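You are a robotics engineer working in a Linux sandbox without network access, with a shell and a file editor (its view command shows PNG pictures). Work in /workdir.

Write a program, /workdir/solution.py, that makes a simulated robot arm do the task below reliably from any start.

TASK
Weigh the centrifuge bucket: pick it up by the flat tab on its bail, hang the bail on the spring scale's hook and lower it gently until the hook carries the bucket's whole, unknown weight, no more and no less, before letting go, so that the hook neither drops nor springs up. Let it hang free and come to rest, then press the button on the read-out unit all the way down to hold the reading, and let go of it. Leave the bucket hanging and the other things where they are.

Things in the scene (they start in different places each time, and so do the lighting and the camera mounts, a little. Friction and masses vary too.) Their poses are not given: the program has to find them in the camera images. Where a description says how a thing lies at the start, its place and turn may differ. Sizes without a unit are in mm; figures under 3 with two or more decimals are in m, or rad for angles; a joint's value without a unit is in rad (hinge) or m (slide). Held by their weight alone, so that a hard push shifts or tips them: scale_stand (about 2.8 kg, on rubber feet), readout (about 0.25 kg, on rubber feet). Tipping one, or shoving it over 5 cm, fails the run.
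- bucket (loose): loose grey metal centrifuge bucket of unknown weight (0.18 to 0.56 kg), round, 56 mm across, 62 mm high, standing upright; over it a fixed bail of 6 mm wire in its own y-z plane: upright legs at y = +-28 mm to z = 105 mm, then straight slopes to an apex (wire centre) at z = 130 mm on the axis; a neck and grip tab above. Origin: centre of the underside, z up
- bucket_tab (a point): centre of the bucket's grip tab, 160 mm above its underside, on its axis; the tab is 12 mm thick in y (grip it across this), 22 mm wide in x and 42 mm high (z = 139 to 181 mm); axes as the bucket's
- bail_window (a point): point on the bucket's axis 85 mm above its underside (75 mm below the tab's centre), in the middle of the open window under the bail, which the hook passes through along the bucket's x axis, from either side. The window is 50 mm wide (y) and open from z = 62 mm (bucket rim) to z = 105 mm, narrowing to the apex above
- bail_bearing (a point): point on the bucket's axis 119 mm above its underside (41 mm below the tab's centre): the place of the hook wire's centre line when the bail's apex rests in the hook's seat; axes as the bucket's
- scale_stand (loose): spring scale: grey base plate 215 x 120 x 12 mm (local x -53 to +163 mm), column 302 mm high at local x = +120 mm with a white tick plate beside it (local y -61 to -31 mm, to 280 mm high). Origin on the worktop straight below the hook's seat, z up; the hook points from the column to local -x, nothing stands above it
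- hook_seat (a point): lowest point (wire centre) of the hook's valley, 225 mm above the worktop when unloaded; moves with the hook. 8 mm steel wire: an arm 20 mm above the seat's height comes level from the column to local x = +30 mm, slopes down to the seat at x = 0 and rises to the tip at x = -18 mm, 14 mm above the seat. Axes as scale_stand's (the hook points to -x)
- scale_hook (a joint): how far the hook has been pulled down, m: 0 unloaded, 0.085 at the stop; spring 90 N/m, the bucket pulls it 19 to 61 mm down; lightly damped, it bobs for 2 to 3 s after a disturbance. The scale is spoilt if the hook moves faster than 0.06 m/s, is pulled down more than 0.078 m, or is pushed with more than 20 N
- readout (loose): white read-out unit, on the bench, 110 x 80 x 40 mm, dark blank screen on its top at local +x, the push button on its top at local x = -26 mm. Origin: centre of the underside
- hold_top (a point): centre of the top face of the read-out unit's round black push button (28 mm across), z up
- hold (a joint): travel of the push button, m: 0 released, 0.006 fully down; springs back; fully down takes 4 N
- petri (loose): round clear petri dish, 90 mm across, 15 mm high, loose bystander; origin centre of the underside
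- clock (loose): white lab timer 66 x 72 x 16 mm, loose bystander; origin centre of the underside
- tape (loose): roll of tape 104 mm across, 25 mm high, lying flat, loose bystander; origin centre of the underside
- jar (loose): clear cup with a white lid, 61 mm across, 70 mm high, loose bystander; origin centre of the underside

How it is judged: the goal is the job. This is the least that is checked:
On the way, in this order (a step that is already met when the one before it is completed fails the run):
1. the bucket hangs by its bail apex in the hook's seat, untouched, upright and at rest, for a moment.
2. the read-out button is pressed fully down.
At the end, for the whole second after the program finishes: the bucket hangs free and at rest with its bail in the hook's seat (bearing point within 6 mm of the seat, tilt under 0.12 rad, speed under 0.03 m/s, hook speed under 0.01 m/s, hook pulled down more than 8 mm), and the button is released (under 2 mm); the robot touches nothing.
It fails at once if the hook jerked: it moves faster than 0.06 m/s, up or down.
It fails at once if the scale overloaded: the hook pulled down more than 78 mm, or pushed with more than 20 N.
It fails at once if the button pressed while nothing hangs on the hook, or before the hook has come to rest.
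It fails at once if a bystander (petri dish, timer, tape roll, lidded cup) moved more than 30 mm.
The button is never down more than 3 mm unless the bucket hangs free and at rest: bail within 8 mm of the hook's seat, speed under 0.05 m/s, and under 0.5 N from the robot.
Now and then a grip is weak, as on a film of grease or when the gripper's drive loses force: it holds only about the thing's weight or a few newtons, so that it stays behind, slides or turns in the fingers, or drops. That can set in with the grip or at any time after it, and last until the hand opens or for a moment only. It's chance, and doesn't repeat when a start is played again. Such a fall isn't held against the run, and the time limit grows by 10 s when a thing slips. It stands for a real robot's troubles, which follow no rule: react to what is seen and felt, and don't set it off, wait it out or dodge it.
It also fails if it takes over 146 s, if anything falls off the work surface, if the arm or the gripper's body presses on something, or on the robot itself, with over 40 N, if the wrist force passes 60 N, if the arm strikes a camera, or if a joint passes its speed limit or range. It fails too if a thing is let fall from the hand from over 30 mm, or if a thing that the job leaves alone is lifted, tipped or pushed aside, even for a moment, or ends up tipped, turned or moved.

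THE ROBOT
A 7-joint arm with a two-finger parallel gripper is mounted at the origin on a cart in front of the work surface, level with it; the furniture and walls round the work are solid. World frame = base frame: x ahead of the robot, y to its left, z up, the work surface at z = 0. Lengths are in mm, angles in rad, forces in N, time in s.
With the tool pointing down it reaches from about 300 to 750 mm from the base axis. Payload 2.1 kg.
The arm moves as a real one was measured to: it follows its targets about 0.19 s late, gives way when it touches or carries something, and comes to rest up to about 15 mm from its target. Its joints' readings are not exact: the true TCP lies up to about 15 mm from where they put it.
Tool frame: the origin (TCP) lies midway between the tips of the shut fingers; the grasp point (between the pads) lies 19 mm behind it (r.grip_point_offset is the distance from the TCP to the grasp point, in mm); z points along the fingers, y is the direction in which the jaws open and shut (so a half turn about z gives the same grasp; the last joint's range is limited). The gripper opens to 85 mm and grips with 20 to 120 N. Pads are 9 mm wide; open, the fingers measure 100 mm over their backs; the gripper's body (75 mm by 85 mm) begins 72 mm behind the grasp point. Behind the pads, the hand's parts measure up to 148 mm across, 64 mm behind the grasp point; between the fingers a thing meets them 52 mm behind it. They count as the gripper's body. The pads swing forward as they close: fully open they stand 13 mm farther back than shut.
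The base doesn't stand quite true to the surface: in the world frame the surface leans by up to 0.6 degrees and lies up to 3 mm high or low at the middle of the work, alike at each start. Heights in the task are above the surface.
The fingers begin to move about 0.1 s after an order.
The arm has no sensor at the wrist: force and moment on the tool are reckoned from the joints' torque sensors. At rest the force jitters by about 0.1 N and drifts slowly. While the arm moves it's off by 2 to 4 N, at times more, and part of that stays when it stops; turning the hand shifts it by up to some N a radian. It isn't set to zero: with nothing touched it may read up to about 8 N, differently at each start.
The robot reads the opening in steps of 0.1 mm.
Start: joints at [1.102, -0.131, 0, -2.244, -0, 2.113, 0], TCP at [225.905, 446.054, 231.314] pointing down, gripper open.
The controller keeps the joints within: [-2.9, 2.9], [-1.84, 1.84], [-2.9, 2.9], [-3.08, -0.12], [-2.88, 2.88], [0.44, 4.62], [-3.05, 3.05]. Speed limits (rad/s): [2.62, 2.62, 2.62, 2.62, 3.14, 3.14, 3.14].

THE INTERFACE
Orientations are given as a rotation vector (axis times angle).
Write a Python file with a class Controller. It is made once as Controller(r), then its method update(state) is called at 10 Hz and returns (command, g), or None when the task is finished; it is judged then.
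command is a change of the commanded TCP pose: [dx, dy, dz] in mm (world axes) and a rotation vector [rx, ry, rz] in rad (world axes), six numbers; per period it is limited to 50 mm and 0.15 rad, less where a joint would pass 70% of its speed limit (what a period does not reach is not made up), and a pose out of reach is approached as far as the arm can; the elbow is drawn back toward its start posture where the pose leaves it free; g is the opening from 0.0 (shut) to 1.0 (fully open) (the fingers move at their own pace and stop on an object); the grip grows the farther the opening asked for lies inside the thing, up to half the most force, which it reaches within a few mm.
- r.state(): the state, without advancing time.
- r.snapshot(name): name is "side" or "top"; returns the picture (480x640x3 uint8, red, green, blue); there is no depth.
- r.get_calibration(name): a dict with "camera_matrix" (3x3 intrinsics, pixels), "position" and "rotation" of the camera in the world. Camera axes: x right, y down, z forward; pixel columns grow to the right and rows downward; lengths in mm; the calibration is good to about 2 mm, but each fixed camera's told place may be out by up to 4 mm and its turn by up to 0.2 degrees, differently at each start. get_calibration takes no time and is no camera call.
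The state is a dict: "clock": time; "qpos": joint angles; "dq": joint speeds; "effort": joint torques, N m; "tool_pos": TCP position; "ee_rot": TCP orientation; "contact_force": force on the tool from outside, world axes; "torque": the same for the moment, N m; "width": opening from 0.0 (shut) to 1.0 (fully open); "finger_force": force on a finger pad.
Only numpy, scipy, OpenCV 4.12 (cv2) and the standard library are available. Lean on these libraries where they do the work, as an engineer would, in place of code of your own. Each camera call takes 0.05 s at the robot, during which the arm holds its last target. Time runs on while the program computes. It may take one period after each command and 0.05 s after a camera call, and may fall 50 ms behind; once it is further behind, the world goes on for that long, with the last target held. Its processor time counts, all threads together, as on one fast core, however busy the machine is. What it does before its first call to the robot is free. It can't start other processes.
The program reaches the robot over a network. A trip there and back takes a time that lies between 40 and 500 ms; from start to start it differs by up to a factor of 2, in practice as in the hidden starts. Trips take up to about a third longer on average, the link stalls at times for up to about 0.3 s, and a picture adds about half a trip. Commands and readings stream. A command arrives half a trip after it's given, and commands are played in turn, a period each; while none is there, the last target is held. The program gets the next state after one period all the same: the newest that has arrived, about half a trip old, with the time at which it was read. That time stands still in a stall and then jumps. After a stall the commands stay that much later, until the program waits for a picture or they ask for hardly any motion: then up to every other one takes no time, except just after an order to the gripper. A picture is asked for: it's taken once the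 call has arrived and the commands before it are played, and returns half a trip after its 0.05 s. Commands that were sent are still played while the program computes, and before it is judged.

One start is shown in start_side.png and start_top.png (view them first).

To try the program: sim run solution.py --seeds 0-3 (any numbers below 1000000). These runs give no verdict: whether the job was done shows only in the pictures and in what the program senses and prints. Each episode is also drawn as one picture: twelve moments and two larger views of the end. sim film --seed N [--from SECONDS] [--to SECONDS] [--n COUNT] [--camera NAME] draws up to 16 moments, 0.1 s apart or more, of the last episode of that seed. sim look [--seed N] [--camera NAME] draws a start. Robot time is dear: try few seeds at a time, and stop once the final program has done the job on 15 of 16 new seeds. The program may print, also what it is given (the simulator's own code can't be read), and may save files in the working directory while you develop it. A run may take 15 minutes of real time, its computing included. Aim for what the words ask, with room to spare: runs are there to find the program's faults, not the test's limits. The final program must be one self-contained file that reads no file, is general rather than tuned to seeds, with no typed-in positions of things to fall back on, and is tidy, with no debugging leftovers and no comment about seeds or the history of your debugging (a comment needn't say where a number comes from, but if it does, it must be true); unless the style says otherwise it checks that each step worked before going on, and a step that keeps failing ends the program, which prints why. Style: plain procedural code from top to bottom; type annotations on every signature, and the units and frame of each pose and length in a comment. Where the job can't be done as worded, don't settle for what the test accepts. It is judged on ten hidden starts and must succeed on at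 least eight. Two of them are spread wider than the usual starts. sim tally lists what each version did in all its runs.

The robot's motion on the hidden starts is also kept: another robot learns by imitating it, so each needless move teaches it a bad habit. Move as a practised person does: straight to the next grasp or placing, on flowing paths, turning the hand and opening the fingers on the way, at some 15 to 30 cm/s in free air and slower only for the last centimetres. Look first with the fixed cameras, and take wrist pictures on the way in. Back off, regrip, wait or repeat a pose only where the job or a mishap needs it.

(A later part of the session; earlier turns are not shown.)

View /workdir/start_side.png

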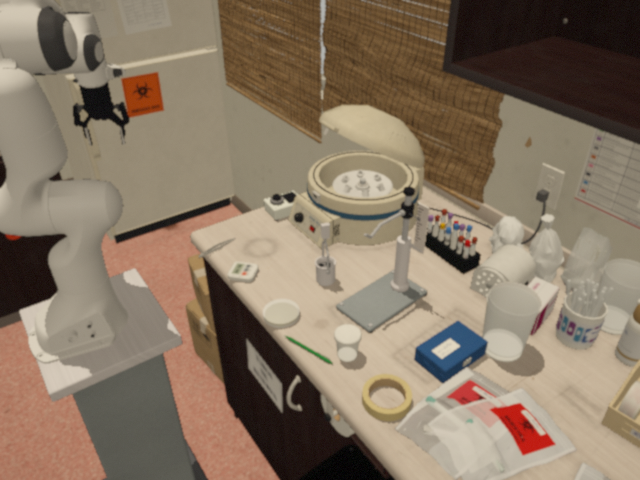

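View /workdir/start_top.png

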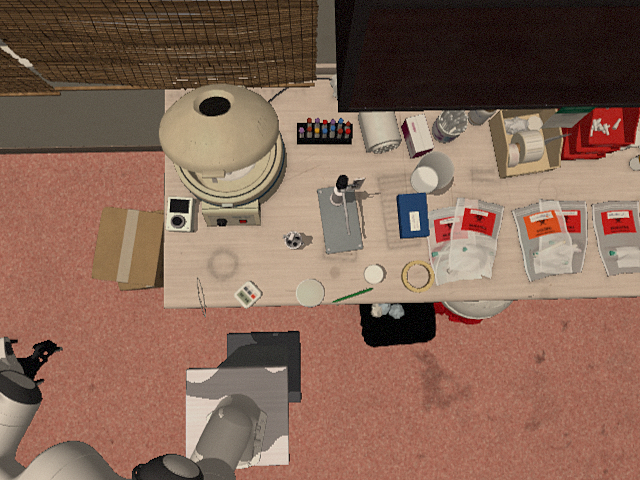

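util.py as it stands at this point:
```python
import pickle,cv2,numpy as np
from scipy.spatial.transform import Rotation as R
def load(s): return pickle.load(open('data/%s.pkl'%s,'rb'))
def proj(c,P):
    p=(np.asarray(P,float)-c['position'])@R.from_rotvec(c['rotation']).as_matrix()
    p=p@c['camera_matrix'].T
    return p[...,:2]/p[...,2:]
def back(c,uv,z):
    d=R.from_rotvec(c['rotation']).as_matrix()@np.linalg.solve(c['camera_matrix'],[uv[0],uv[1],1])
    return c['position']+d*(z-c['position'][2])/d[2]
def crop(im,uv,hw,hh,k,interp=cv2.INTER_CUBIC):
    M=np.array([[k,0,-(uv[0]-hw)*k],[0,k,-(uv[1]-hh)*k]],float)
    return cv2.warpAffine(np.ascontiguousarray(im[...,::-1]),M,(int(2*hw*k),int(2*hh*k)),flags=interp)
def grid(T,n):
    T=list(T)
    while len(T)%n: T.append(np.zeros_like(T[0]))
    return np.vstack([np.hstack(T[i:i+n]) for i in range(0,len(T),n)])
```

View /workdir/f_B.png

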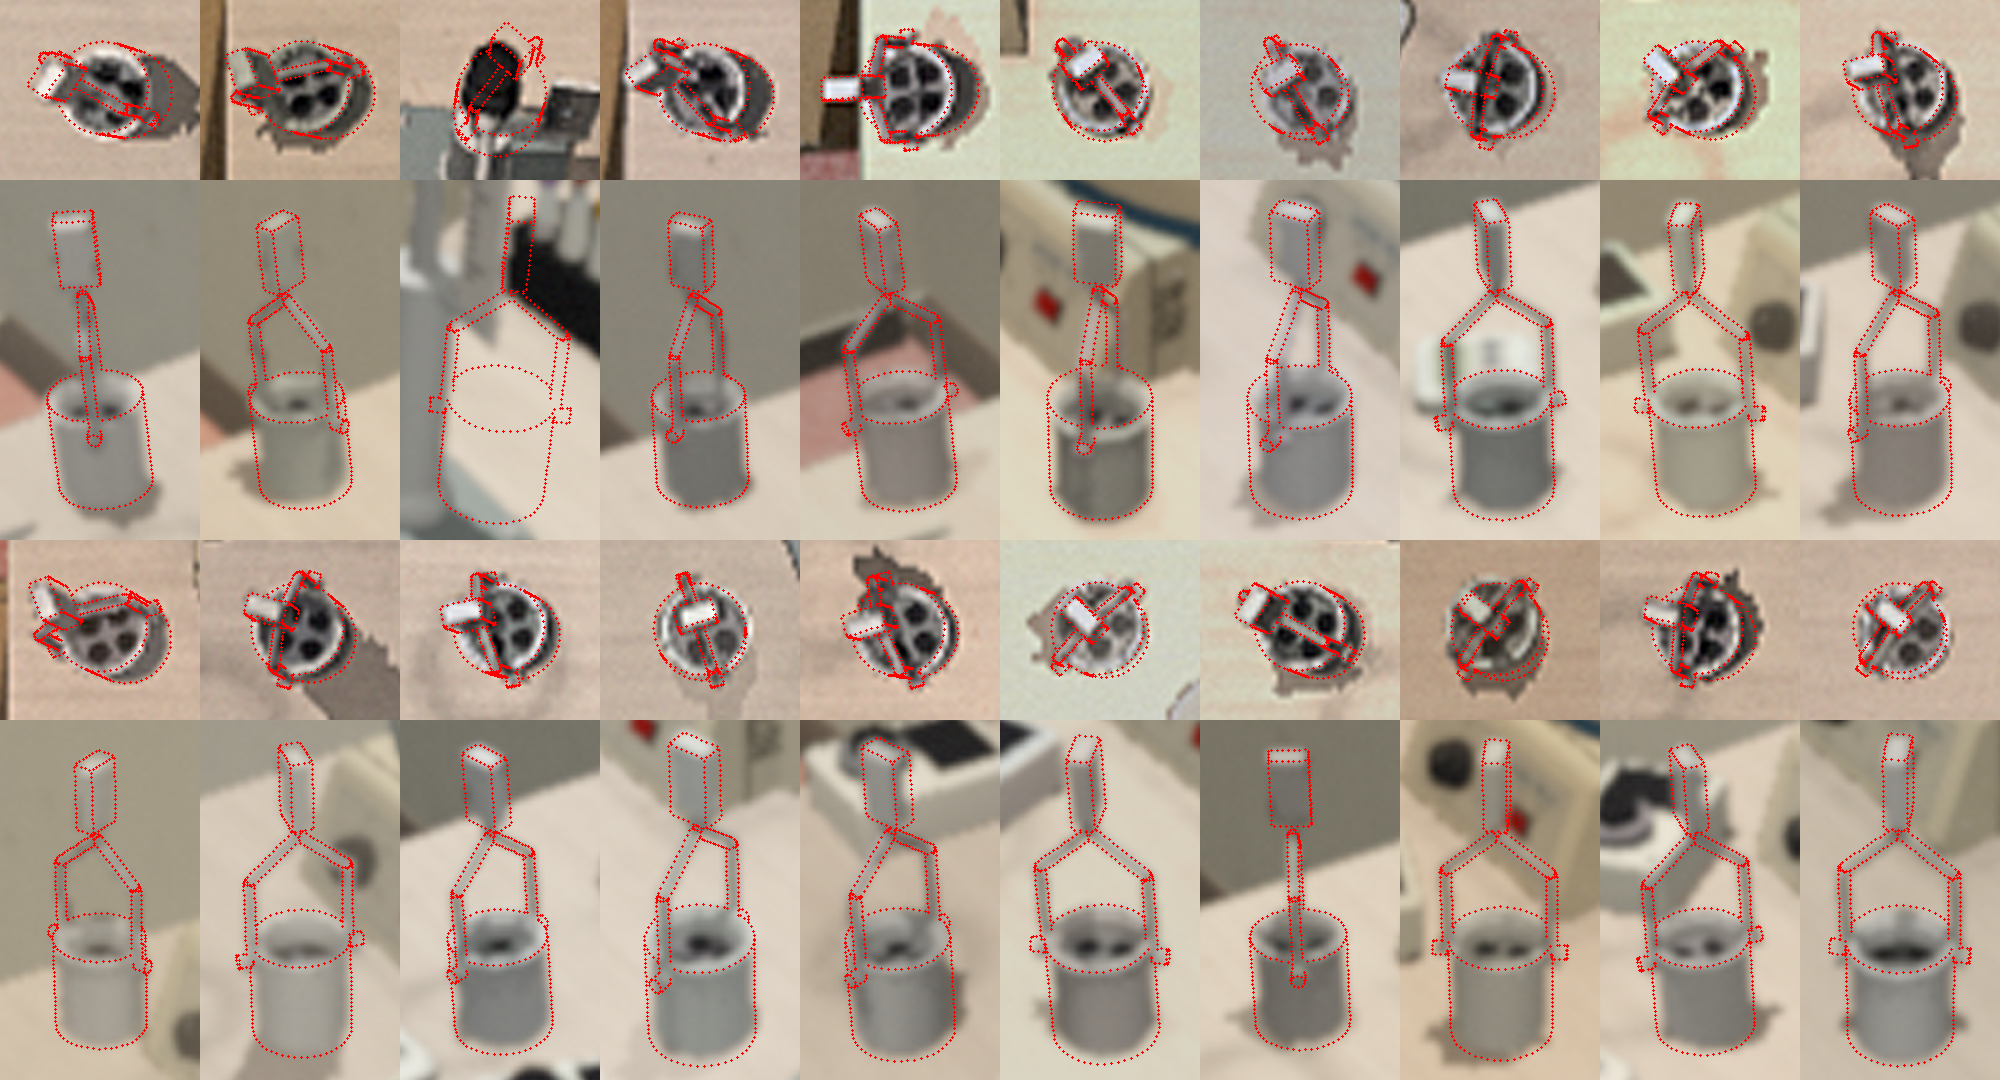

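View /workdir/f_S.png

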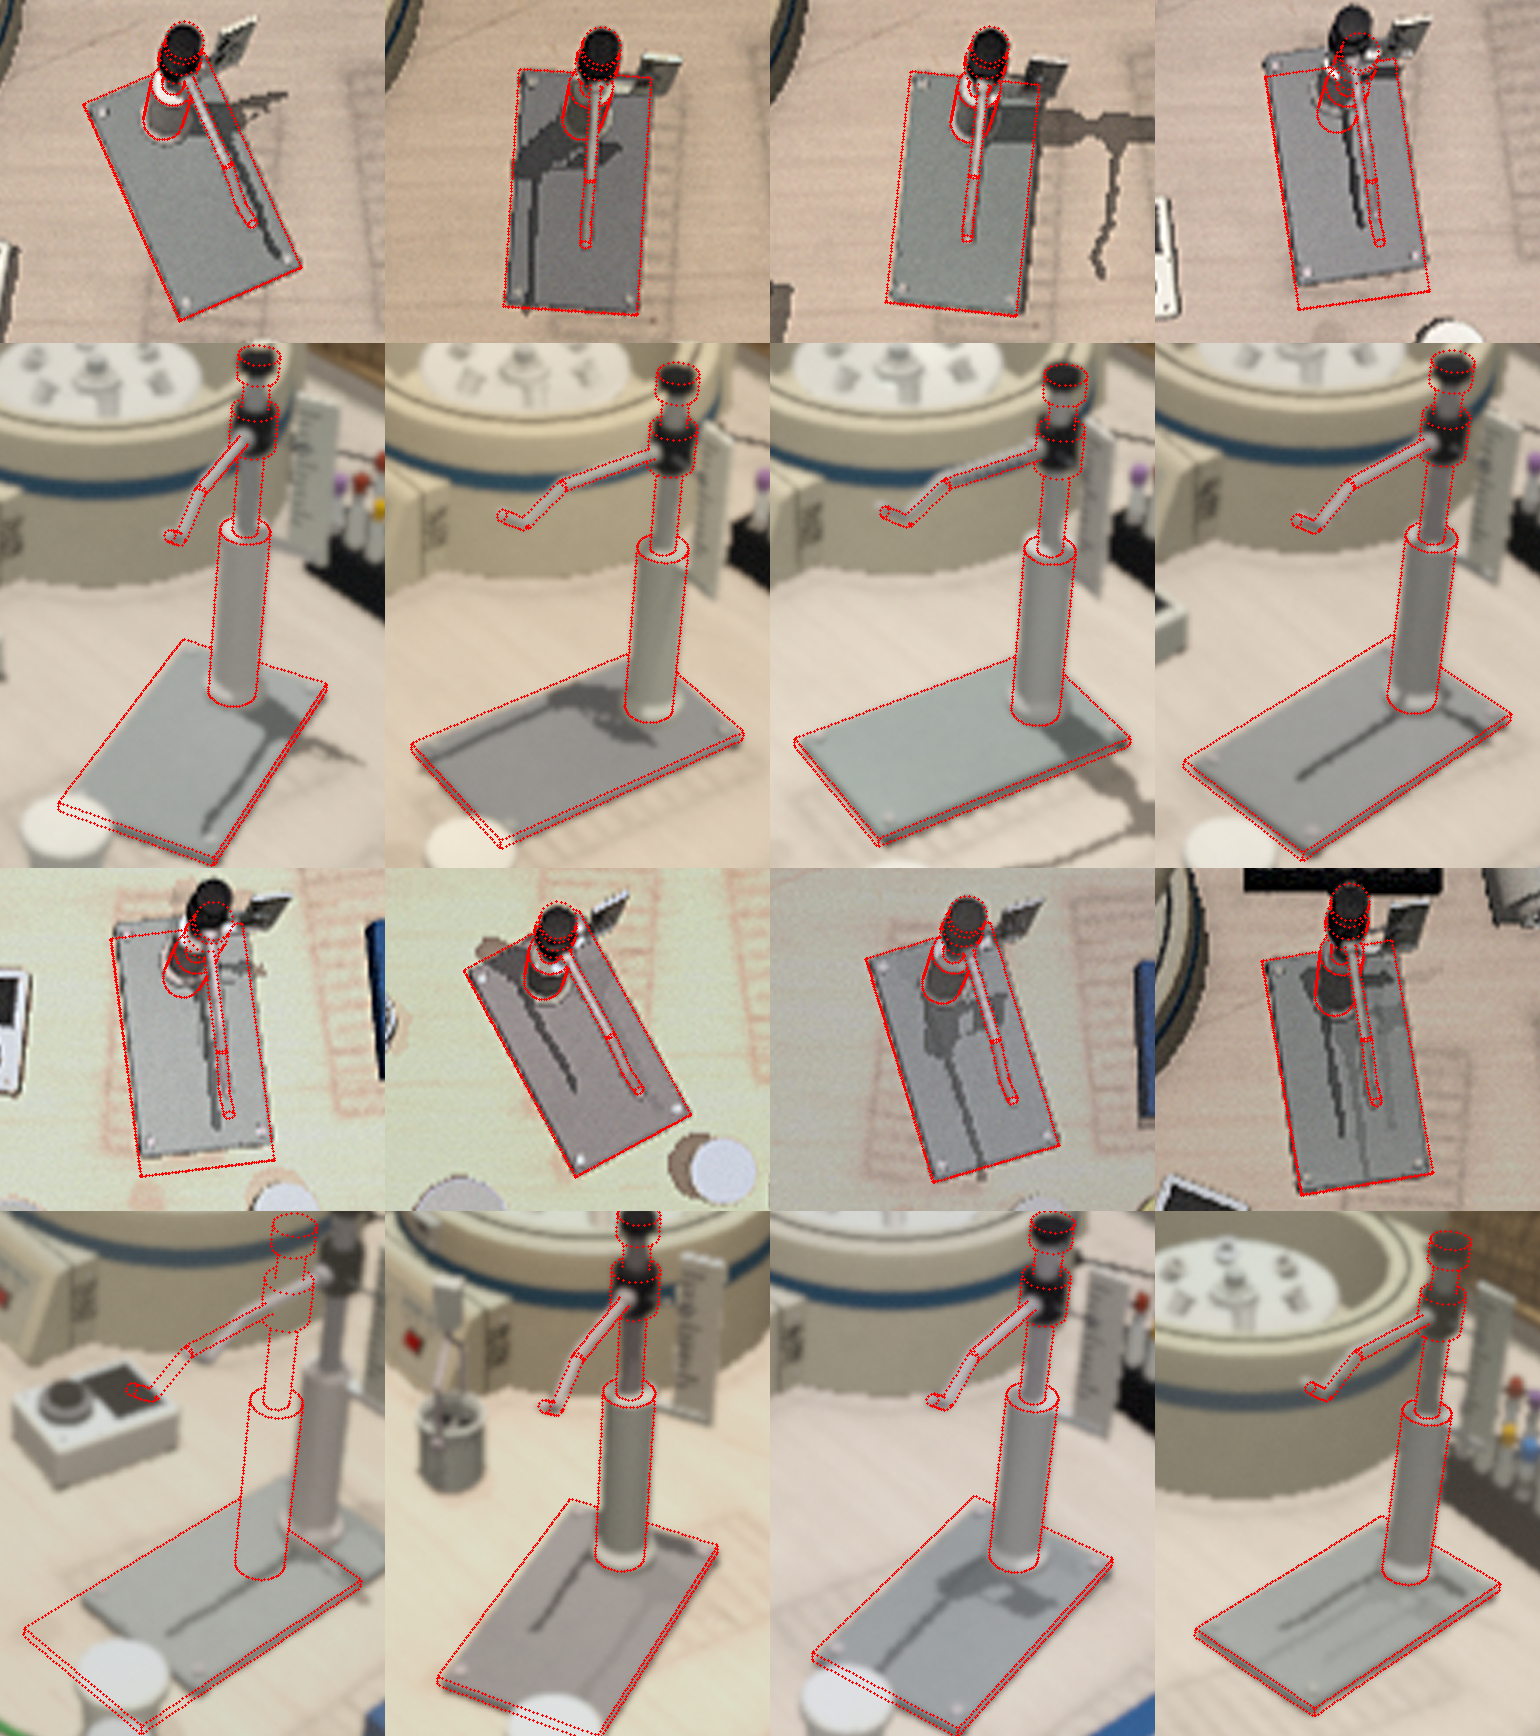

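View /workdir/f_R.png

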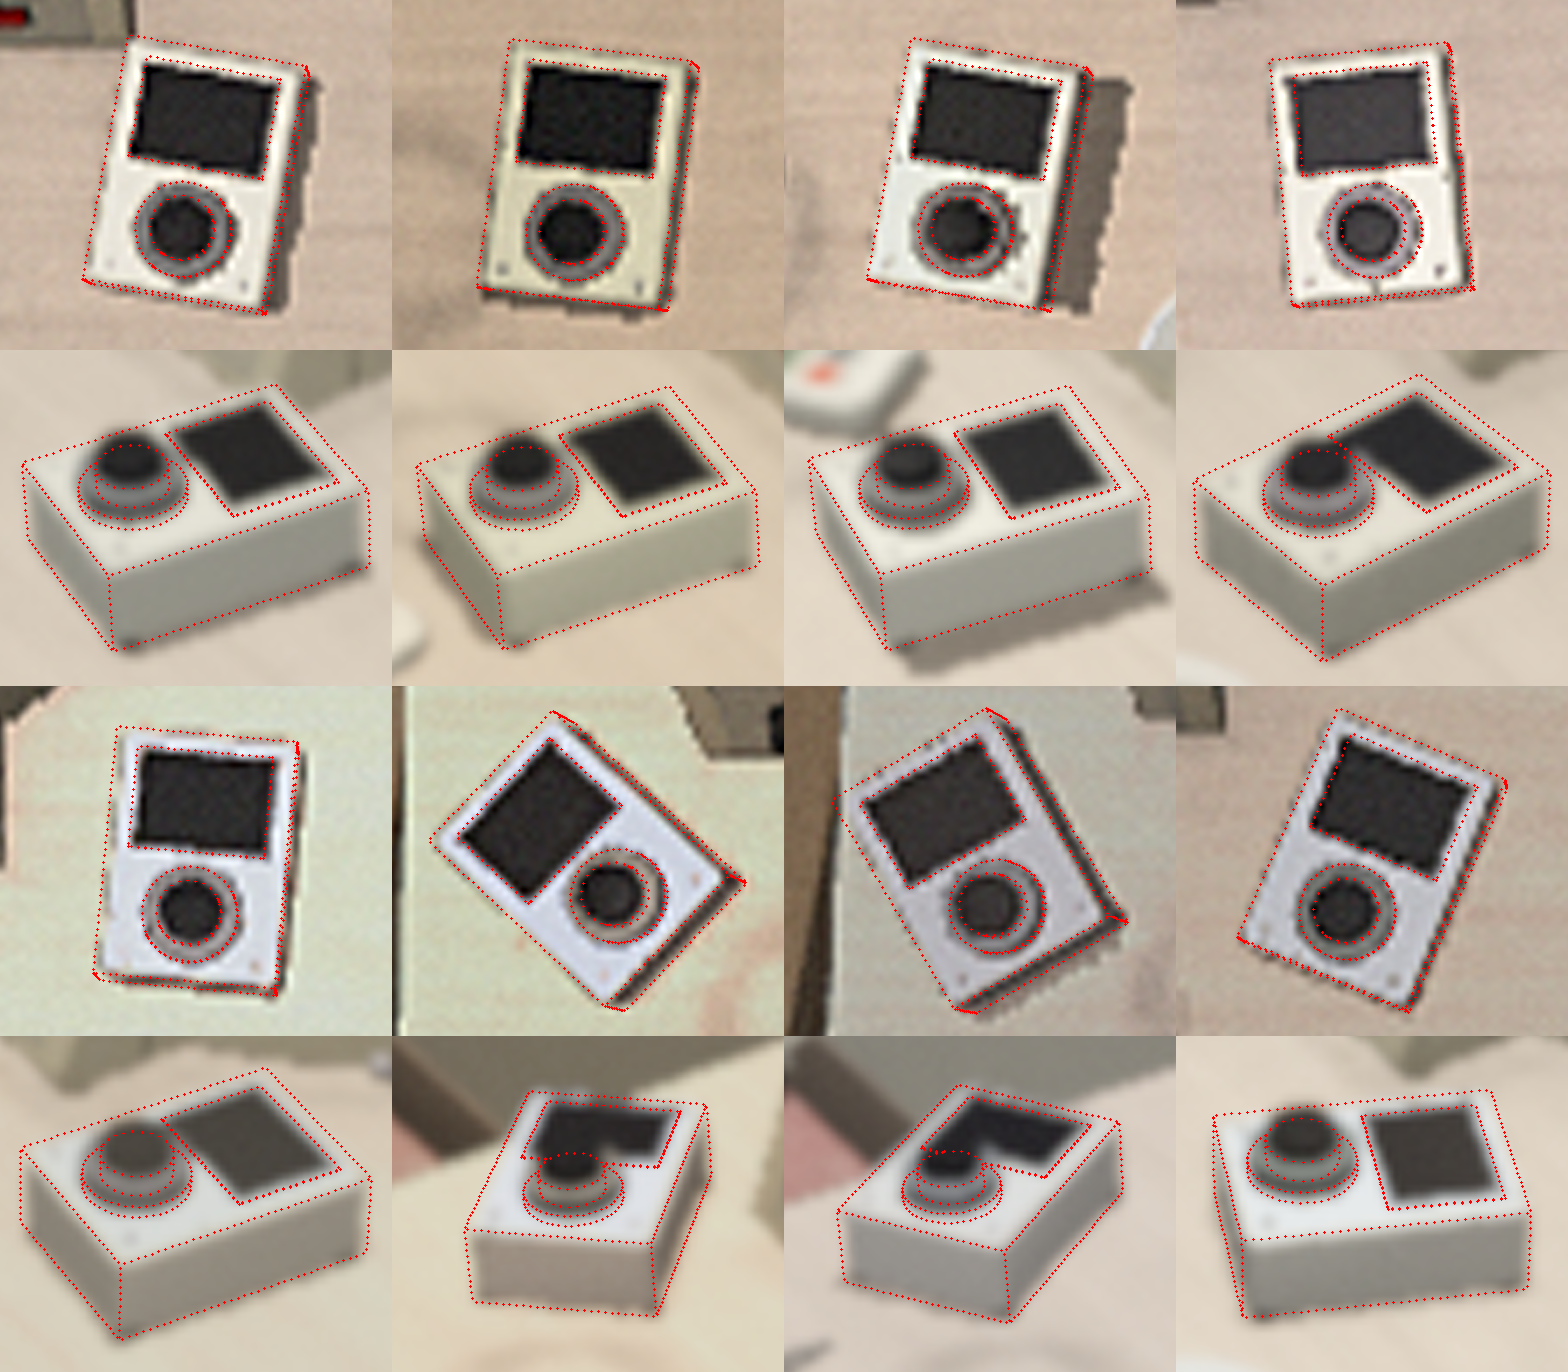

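```bash
cd /workdir; cat > exp1.py <<'E'
import numpy as np, pickle, time
from scipy.spatial.transform import Rotation as R
def down(yaw): return R.from_euler('z',yaw)*R.from_euler('x',np.pi)
class Controller:
    def __init__(s,r):
        s.r=r; s.log=[]; s.pics=[]; s.st=r.state(); s.p=s.st['tool_pos'].copy(); s.R=R.from_rotvec(s.st['ee_rot']); s.g=1.; s.tag=''
        s.gen=s.script()
    def snap(s):
        d={}
        for n in ('side','top'): d[n]=s.r.snapshot(n); d[n+'_cal']=s.r.get_calibration(n)
        d['st']=s.r.state(); s.pics.append(d)
    def step(s,p,Rn):
        c=np.r_[p-s.p,(Rn*s.R.inv()).as_rotvec()]; s.p=p.copy(); s.R=Rn; return c
    def move(s,p,Rn,T,lin=False):
        p=np.array(p,float);p0=s.p.copy();R0=s.R; w=(Rn*R0.inv()).as_rotvec(); n=round(T*10)
        for i in range(1,n+1):
            u=i/n; u=u if lin else u*u*(3-2*u)
            yield s.step(p0+(p-p0)*u,R.from_rotvec(w*u)*R0)
    def wait(s,T):
        for i in range(round(T*10)): yield np.zeros(6)
    def script(s):
        s.snap()
        for k,(p,y,g) in enumerate([((450,150,260),.6,1),((470,100,240),-.6,.5),((450,-40,240),1.,.5),((450,-40,240),0,.14),((440,-150,290),-.6,0),((400,-330,300),.2,.14)]):
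            s.tag='move%d'%k; s.g=g
            yield from s.move(p,down(y),2); s.tag='rest'; yield from s.wait(1); s.snap()
        s.tag='go';yield from s.move((470,-100,330),down(0),1.5); yield from s.wait(1.5)
        for v,d in ((15,-45),(5,-15),(60,60),(15,-45),(30,-30),(15,45),(15,-30)):
            s.tag='z%d_%d'%(v,d); yield from s.move(s.p+[0,0,d],s.R,abs(d)/v,True); s.tag='rest'; yield from s.wait(1.5)
        for d in ([20,0,0],[0,0,-20],[0,20,0],[0,0,-20]):
            s.tag='l%s'%d; yield from s.move(s.p+d,s.R,1.5,True); s.tag='rest'; yield from s.wait(1.2)
        yield from s.wait(3)
    def update(s,st):
        s.st=st; s.log.append(dict(st,cmd=s.p.copy(),cR=s.R.as_rotvec(),tag=s.tag,g=s.g))
        c=next(s.gen,None)
        if c is None:
            pickle.dump((s.log,s.pics),open('data/exp1.pkl','wb')); return None
        return c,s.g
E
sim run exp1.py --seeds 0
cat > plot.py <<'E'
import cv2,numpy as np
def plot(t,rows,name,W=1800,H=210):
    out=[]; cols=[(0,0,220),(0,150,0),(220,0,0),(0,150,200),(160,0,160),(150,150,0),(0,0,0)]
    t=np.asarray(t,float)
    for title,Y in rows:
        Y=np.asarray(Y,float).reshape(len(t),-1); im=np.full((H,W,3),255,np.uint8); lo,hi=np.nanmin(Y),np.nanmax(Y); hi=max(hi,lo+1e-6)
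        X=50+(t-t[0])/(t[-1]-t[0])*(W-60); f=lambda y:H-15-(y-lo)/(hi-lo)*(H-30)
        st=10**np.floor(np.log10((hi-lo)/3)); st*=1 if (hi-lo)/st<10 else 2 if (hi-lo)/st<20 else 5
        for y in np.arange(np.ceil(lo/st)*st,hi,st): cv2.line(im,(50,int(f(y))),(W,int(f(y))),(220,220,220)); cv2.putText(im,'%g'%round(y,4),(0,int(f(y))+4),0,.4,(0,0,0))
        for x in np.arange(np.ceil(t[0]),t[-1],1 if t[-1]-t[0]<45 else 2): xx=int(np.interp(x,t,X)); cv2.line(im,(xx,0),(xx,H-12),(230,230,230)); cv2.putText(im,'%d'%x,(xx-5,H-2),0,.4,(0,0,0))
        for k in range(Y.shape[1]): cv2.polylines(im,[np.c_[X,f(Y[:,k])].round().astype(np.int32)],False,cols[k],1,cv2.LINE_AA)
        cv2.putText(im,title,(60,14),0,.5,(0,0,0)); out.append(im)
    cv2.imwrite(name,np.vstack(out))
E
python3 - <<'E'
from util import *; from plot import plot
L,P=load('exp1'); A=lambda k:np.array([l[k] for l in L])
e=(R.from_rotvec(A('ee_rot'))*R.from_rotvec(A('cR')).inv()).as_rotvec()
plot(A('clock'),[('cmd z, z',np.c_[A('cmd')[:,2],A('tool_pos')[:,2]]),('err',np.clip(A('tool_pos')-A('cmd'),-20,20)),('roterr',e.clip(-.06,.06)),('F',A('contact_force')),('M',A('torque')),('dq',A('dq').clip(-.1,.1))],'p.png',H=250)
T=[np.vstack([crop(d[n],proj(d[n+'_cal'],d['st']['tool_pos']+[0,0,60]),50,55,4.5) for n in ('side','top')]) for d in P]
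cv2.imwrite('z.png',grid(T,4))
E
```

View /workdir/p.png

View /workdir/z.png

```text
seed 0: ran (73.48 s)
  peaks (forces smoothed over 0.04 s; joint_speed as a share of its limit): {'wrist_N': 0.79, 'joint_speed': 0.43}
seed 0 drawn, picture: /workdir/pics/film_22_0.png
1 run
```

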